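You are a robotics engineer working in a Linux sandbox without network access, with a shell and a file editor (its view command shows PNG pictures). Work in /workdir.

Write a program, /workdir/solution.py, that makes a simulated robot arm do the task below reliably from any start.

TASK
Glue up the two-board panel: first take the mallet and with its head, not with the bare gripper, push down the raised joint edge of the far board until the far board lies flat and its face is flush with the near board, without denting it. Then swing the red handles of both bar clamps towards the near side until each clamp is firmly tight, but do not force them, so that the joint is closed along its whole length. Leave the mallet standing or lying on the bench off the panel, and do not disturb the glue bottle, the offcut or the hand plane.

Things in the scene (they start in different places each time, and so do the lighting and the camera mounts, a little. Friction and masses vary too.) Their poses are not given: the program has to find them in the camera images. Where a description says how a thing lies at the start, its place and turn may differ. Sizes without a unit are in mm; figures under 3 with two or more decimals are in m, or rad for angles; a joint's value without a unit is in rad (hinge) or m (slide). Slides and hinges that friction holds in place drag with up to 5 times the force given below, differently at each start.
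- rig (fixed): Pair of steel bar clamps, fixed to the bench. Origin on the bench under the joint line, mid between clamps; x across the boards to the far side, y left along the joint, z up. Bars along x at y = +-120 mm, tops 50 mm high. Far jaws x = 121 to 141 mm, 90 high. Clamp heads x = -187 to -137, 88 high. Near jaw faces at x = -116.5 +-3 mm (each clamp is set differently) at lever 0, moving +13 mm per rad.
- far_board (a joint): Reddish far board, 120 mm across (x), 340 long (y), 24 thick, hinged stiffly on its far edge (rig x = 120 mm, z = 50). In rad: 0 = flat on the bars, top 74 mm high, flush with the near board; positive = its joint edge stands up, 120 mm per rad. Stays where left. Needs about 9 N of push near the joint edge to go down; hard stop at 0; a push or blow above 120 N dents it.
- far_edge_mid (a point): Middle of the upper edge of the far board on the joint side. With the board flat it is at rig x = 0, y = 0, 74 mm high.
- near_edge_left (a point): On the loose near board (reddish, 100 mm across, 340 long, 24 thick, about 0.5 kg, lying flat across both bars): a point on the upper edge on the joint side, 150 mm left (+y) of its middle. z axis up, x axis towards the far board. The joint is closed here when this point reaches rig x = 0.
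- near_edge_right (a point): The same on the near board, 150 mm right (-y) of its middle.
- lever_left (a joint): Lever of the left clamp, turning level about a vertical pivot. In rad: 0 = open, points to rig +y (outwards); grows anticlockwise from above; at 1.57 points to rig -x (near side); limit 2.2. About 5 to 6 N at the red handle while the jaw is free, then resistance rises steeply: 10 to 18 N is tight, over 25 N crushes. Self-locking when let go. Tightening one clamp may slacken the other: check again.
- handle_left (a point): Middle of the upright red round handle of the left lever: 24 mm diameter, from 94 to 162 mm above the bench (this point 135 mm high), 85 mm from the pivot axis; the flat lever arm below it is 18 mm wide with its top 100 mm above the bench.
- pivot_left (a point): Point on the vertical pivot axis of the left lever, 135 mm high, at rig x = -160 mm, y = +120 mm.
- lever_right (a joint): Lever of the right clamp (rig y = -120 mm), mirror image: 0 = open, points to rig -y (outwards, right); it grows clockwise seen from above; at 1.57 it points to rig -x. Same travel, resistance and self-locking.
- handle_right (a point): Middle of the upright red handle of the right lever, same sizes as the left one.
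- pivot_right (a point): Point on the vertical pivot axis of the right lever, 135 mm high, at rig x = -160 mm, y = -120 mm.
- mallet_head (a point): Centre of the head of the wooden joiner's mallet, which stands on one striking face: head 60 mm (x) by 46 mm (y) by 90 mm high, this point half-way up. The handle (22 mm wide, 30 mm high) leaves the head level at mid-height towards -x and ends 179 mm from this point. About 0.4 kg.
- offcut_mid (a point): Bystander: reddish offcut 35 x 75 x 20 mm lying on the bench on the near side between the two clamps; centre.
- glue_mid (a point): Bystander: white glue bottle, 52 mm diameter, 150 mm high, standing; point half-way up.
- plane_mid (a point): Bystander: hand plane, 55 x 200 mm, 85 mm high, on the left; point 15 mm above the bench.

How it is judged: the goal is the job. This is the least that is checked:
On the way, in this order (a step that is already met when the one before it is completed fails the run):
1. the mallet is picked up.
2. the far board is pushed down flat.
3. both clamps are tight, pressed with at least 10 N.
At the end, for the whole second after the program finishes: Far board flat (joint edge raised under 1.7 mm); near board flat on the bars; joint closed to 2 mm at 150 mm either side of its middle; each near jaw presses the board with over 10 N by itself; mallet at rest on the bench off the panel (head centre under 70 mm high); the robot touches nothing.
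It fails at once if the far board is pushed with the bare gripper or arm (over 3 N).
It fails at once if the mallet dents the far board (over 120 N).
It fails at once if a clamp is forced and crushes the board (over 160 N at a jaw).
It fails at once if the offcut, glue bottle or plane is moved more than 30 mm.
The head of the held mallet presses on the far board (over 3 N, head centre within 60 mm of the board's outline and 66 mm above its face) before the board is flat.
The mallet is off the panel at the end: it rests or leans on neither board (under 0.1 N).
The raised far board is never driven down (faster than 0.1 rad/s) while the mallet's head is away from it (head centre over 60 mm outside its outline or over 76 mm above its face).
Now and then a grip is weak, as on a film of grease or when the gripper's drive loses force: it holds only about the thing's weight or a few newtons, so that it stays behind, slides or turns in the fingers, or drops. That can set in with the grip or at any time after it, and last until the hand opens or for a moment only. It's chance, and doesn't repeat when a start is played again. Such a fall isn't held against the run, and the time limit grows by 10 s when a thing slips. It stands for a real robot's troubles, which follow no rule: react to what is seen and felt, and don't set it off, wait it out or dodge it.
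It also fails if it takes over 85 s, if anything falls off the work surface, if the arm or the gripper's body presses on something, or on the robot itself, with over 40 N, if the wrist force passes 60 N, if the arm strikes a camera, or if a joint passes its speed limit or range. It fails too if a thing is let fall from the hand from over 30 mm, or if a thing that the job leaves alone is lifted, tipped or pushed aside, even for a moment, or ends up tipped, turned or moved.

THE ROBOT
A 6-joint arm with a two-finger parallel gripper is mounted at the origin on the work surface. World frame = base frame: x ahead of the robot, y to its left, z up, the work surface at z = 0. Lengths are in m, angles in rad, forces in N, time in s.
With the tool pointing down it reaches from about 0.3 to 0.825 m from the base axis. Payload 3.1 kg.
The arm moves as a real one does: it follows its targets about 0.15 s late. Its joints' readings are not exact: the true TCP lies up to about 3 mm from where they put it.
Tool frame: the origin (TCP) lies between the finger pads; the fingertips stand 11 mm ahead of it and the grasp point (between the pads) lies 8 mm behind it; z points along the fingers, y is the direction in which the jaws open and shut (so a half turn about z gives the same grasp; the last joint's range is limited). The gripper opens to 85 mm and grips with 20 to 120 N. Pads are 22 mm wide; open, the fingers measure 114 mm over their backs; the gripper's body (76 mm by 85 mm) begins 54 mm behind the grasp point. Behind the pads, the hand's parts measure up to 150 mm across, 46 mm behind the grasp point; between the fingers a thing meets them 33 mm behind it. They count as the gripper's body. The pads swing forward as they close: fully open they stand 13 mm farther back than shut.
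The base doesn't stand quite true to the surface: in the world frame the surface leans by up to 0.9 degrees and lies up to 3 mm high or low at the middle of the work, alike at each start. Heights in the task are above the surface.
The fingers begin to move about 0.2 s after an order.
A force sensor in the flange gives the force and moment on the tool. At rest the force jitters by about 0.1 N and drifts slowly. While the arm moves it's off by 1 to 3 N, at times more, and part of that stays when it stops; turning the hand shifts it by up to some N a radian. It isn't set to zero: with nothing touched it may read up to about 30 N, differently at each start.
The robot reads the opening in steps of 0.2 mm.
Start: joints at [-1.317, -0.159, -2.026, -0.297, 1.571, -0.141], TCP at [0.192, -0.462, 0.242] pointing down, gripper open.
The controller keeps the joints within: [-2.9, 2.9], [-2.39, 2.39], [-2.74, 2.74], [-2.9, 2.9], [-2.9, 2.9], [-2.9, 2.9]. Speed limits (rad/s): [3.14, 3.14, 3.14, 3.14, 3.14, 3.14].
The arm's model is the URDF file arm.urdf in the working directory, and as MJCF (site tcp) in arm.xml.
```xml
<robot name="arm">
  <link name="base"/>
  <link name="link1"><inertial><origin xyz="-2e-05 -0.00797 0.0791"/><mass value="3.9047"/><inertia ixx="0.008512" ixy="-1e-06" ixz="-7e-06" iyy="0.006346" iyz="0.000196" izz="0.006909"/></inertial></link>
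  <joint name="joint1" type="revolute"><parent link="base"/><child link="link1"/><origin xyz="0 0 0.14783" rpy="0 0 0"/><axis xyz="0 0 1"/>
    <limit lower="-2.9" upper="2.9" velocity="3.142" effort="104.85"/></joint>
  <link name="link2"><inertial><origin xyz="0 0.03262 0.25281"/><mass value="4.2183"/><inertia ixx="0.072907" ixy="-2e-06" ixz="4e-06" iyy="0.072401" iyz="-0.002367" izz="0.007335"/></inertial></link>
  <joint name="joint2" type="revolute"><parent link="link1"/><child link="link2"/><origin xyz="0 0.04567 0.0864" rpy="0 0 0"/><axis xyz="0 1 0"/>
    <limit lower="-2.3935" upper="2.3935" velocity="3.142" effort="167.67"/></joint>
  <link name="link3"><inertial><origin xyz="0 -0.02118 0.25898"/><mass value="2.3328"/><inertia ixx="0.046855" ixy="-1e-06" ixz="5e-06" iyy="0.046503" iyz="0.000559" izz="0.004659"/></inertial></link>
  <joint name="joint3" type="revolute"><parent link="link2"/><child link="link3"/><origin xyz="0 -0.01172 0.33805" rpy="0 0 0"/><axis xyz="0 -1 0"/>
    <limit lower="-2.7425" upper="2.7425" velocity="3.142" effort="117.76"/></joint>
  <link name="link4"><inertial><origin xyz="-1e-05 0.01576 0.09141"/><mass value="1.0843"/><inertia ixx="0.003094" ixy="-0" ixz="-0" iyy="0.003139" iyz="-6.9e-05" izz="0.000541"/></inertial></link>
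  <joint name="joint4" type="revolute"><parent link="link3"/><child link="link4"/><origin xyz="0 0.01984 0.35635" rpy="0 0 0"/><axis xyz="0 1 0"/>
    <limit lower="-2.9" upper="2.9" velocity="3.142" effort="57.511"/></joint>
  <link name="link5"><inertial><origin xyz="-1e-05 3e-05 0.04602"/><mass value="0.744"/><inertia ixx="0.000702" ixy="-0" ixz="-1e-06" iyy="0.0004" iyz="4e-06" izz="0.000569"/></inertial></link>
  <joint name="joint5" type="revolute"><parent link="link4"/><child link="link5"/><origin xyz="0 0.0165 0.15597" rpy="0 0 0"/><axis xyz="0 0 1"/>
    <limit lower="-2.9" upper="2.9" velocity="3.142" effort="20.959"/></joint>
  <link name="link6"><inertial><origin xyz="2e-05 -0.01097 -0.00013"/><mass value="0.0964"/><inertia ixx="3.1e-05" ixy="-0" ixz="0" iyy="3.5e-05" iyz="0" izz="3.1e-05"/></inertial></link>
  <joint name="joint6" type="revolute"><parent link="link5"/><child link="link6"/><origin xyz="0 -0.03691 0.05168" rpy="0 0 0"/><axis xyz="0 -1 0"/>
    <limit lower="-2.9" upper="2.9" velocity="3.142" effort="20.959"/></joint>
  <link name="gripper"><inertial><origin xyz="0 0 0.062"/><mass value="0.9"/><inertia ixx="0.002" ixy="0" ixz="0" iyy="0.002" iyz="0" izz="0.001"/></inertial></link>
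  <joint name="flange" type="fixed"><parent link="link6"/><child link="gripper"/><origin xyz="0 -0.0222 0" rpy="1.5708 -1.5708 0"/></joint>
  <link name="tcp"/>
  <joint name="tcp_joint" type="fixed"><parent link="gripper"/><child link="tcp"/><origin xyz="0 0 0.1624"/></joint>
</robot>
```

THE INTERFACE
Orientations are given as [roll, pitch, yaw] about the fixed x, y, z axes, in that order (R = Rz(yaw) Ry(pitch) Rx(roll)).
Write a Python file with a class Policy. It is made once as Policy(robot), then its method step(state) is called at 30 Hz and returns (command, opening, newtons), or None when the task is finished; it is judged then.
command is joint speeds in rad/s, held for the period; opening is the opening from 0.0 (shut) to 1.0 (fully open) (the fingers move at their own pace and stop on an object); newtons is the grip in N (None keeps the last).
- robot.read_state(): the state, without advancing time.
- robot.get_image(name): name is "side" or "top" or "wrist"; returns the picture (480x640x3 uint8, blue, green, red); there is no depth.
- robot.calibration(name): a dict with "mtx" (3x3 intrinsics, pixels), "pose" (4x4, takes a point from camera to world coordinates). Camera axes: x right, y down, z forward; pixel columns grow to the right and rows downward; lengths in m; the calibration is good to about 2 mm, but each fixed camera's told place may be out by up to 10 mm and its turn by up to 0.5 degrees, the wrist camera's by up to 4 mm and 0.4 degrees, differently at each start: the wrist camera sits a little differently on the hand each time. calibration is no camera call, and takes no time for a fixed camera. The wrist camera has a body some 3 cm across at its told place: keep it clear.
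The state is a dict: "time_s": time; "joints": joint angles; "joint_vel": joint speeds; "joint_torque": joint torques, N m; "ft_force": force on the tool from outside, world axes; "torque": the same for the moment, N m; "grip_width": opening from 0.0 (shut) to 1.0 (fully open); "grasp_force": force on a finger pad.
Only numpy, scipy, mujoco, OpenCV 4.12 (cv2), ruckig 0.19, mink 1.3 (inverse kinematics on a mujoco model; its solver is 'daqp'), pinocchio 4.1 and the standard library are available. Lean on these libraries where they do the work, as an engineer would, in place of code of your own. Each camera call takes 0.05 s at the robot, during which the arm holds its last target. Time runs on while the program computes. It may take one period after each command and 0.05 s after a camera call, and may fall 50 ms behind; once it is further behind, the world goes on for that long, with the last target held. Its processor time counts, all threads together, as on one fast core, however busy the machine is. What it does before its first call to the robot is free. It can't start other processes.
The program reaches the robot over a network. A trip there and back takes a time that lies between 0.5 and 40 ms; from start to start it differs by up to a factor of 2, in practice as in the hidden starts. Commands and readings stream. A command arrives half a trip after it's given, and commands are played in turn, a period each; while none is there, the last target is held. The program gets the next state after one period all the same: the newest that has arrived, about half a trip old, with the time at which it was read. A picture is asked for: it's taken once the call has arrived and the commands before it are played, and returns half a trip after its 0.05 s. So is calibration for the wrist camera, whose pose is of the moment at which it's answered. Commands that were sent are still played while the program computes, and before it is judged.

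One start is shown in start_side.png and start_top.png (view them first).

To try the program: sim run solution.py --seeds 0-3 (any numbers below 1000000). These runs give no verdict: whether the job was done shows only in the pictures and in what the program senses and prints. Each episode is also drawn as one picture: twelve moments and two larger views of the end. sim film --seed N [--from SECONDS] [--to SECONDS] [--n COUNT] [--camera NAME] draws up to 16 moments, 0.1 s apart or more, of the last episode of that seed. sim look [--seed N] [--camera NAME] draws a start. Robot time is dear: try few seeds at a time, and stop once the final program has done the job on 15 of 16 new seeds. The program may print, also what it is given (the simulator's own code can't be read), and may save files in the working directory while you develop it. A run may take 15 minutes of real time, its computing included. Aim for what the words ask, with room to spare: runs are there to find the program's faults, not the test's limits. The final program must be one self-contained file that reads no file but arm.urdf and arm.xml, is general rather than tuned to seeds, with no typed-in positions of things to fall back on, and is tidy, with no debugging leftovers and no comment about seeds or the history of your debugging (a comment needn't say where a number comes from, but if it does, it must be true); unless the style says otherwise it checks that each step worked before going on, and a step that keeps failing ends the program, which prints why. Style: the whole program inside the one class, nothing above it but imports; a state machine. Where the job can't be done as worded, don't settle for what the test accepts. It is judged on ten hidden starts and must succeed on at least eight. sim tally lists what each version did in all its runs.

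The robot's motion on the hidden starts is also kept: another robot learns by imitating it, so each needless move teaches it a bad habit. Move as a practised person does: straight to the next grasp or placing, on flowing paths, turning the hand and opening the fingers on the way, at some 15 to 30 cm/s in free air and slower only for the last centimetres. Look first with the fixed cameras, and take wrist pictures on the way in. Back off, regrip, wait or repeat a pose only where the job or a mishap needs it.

View /workdir/start_side.png

View /workdir/start_top.png

```bash
cd /workdir; ls -la; cat arm.xml; sim --help; sim run --help; sim look --help; sim film --help; nproc
```

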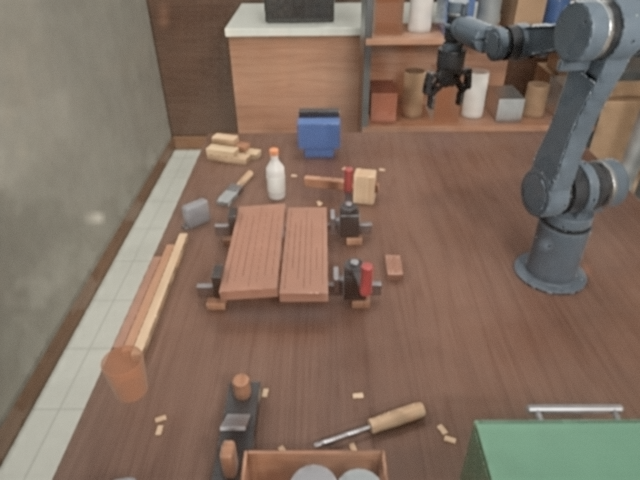

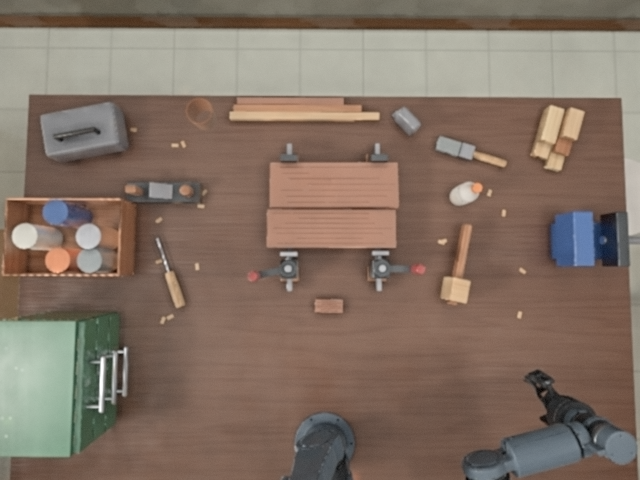

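```text
total 748
drwxr-xr-x  3 agent agent   4096 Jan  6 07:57 .
drwxr-xr-x 23 root  root    4096 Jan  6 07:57 ..
-rw-r--r--  1 agent agent   3044 Jan  1  1970 arm.urdf
-rw-r--r--  1 agent agent   2083 Jan  1  1970 arm.xml
drwxr-xr-x  2 agent agent   4096 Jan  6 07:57 pics
-rw-r--r--  1 agent agent 373556 Jan  1  1970 start_side.png
-rw-r--r--  1 agent agent 365086 Jan  1  1970 start_top.png
<mujoco model="arm">
  <compiler angle="radian" eulerseq="XYZ"/>
  <worldbody>
    <body name="link1" pos="0 0 0.14783" euler="0 0 0">
      <joint name="joint1" axis="0 0 1" range="-2.9 2.9" armature="0.502"/>
      <inertial pos="-2e-05 -0.00797 0.0791" mass="3.9047" fullinertia="0.008512 0.006346 0.006909 -1e-06 -7e-06 0.000196"/>
      <body name="link2" pos="0 0.04567 0.0864" euler="0 0 0">
        <joint name="joint2" axis="0 1 0" range="-2.3935 2.3935" armature="0.965"/>
        <inertial pos="0 0.03262 0.25281" mass="4.2183" fullinertia="0.072907 0.072401 0.007335 -2e-06 4e-06 -0.002367"/>
        <body name="link3" pos="0 -0.01172 0.33805" euler="0 0 0">
          <joint name="joint3" axis="0 -1 0" range="-2.7425 2.7425" armature="0.447"/>
          <inertial pos="0 -0.02118 0.25898" mass="2.3328" fullinertia="0.046855 0.046503 0.004659 -1e-06 5e-06 0.000559"/>
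          <body name="link4" pos="0 0.01984 0.35635" euler="0 0 0">
            <joint name="joint4" axis="0 1 0" range="-2.9 2.9" armature="0.0941"/>
            <inertial pos="-1e-05 0.01576 0.09141" mass="1.0843" fullinertia="0.003094 0.003139 0.000541 -0 -0 -6.9e-05"/>
            <body name="link5" pos="0 0.0165 0.15597" euler="0 0 0">
              <joint name="joint5" axis="0 0 1" range="-2.9 2.9" armature="0.0243"/>
              <inertial pos="-1e-05 3e-05 0.04602" mass="0.744" fullinertia="0.000702 0.0004 0.000569 -0 -1e-06 4e-06"/>
              <body name="link6" pos="0 -0.03691 0.05168" euler="0 0 0">
                <joint name="joint6" axis="0 -1 0" range="-2.9 2.9" armature="0.018"/>
                <inertial pos="2e-05 -0.01097 -0.00013" mass="0.0964" fullinertia="3.1e-05 3.5e-05 3.1e-05 -0 0 0"/>
                <body name="gripper" pos="0 -0.0222 0" euler="1.5708 -1.5708 0">
                  <inertial pos="0 0 0.062" mass="0.9" diaginertia="0.002 0.002 0.001"/>
                  <site name="tcp" pos="0 0 0.1624"/>
                </body>
              </body>
            </body>
          </body>
        </body>
      </body>
    </body>
  </worldbody>
</mujoco>usage: sim [-h] {run,look,film,tally} ...

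positional arguments:
  {run,look,film,tally}

options:
  -h, --help            show this help message and exit
usage: sim run [-h] [--seeds SEEDS] [--film] program

positional arguments:
  program

options:
  -h, --help     show this help message and exit
  --seeds SEEDS
  --film
usage: sim look [-h] [--seed SEED] [--camera CAMERA]

options:
  -h, --help       show this help message and exit
  --seed SEED
  --camera CAMERA
usage: sim film [-h] [--seed SEED] [--from START] [--to STOP] [--n N]
                [--camera CAMERA]

options:
  -h, --help       show this help message and exit
  --seed SEED
  --from START
  --to STOP
  --n N
  --camera CAMERA
4
```

```bash
cd /workdir; for s in 0 1 2; do sim look --seed $s; done; sim look --seed 0 --camera wrist; ls -la pics; sim tally
```

```text
picture: /workdir/pics/look_1.png
picture: /workdir/pics/look_2.png
picture: /workdir/pics/look_3.png
picture: /workdir/pics/look_4.png
total 1504
drwxr-xr-x 2 agent agent   4096 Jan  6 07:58 .
drwxr-xr-x 3 agent agent   4096 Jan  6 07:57 ..
-rw-r--r-- 1 agent agent 378450 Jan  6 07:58 look_1.png
-rw-r--r-- 1 agent agent 386868 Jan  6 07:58 look_2.png
-rw-r--r-- 1 agent agent 373235 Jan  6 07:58 look_3.png
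-rw-r--r-- 1 agent agent 384164 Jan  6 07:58 look_4.png
no runs yet
```

```bash
cd /workdir; mkdir -p dev; cat > dev/probe.py <<'E'
import numpy as np, cv2, pickle, time, os
class Policy:
    def __init__(s, robot):
        s.r=robot
    def step(s, st):
        d={'st':st}
        for n in ['side','top','wrist']:
            d[n]=s.r.get_image(n); d[n+'_c']=s.r.calibration(n)
        print(st, {k:v for k,v in d.items() if k.endswith('_c')})
        k=0
        while os.path.exists(f'/workdir/dev/p{k}.pkl'): k+=1
        pickle.dump(d,open(f'/workdir/dev/p{k}.pkl','wb'))
        return None
E
sim run dev/probe.py --seeds 0-0; ls dev
```

View /workdir/pics/look_4.png

```text
seed 0: ran (1.45 s)
  peaks (forces smoothed over 0.04 s; joint_speed as a share of its limit): {'wrist_N': 0.04, 'joint_speed': 0.0}
  printed:
    {'time_s': 0.0, 'joints': array([-1.32014157, -0.15849224, -2.03290427, -0.28926175,  1.57193806,
           -0.14101193]), 'joint_vel': array([ 1.33210052e-03, -1.07534176e-03, -6.25034870e-04, -8.37359495e-05,
           -3.49239995e-04,  2.18384749e-04]), 'joint_torque': array([ 1.82842562e-01, -2.37796822e+01,  1.82310984e+01, -4.48805851e+00,
            6.25501935e-04,  2.36698870e-02]), 'ft_force': array([ 2.61186693,  4.58913802, -7.65932039]), 'torque': array([ 0.14532533, -0.01506292,  0.04101039]), 'grasp_force': 0.0, 'grip_width': 1.0006908665105385} {'side_c': {'mtx': array([[518.64518549,   0.        , 322.59191012],
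           [  0.        , 518.64518549, 238.96704218],
           [  0.        ,   0.        ,   1.        ]]), 'pose': array([[-0.99783737, -0.05337214,  0.03836651,  0.51985337],
           [-0.06159036,  0.55529025, -0.82937288,  0.96134487],
           [ 0.02296086, -0.82994226, -0.55737657,  0.73394613],
           [ 0.        ,  0.        ,  0.        ,  1.        ]])}, 'top_c': {'mtx': array([[455.16646542,   0.        , 312.16069998],
           [  0.        , 455.16646542, 234.18320816],
           [  0.        ,   0.        ,   1.        ]]), 'pose': array([[-0.01017404, -0.99692625,  0.07768225,  0.47606667],
           [-0.99986737,  0.00915442, -0.01347026,  0.02569101],
           [ 0.01271772, -0.07780899, -0.99688717,  1.24097882],
           [ 0.        ,  0.        ,  0.        ,  1.        ]])}, 'wrist_c': {'mtx': array([[393.64870944,   0.        , 318.97593998],
           [  0.        , 393.64870944, 233.55498008],
           [  0.        ,   0.        ,   1.        ]]), 'pose': array([[-0.92461835, -0.3621209 , -0.11810738,  0.23952089],
           [-0.38088312,  0.87658245,  0.29416195, -0.52357232],
           [-0.00299133,  0.31697264, -0.94842996,  0.36819996],
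           [ 0.        ,  0.        ,  0.        ,  1.        ]])}}
1 run
p0.pkl
probe.py
```

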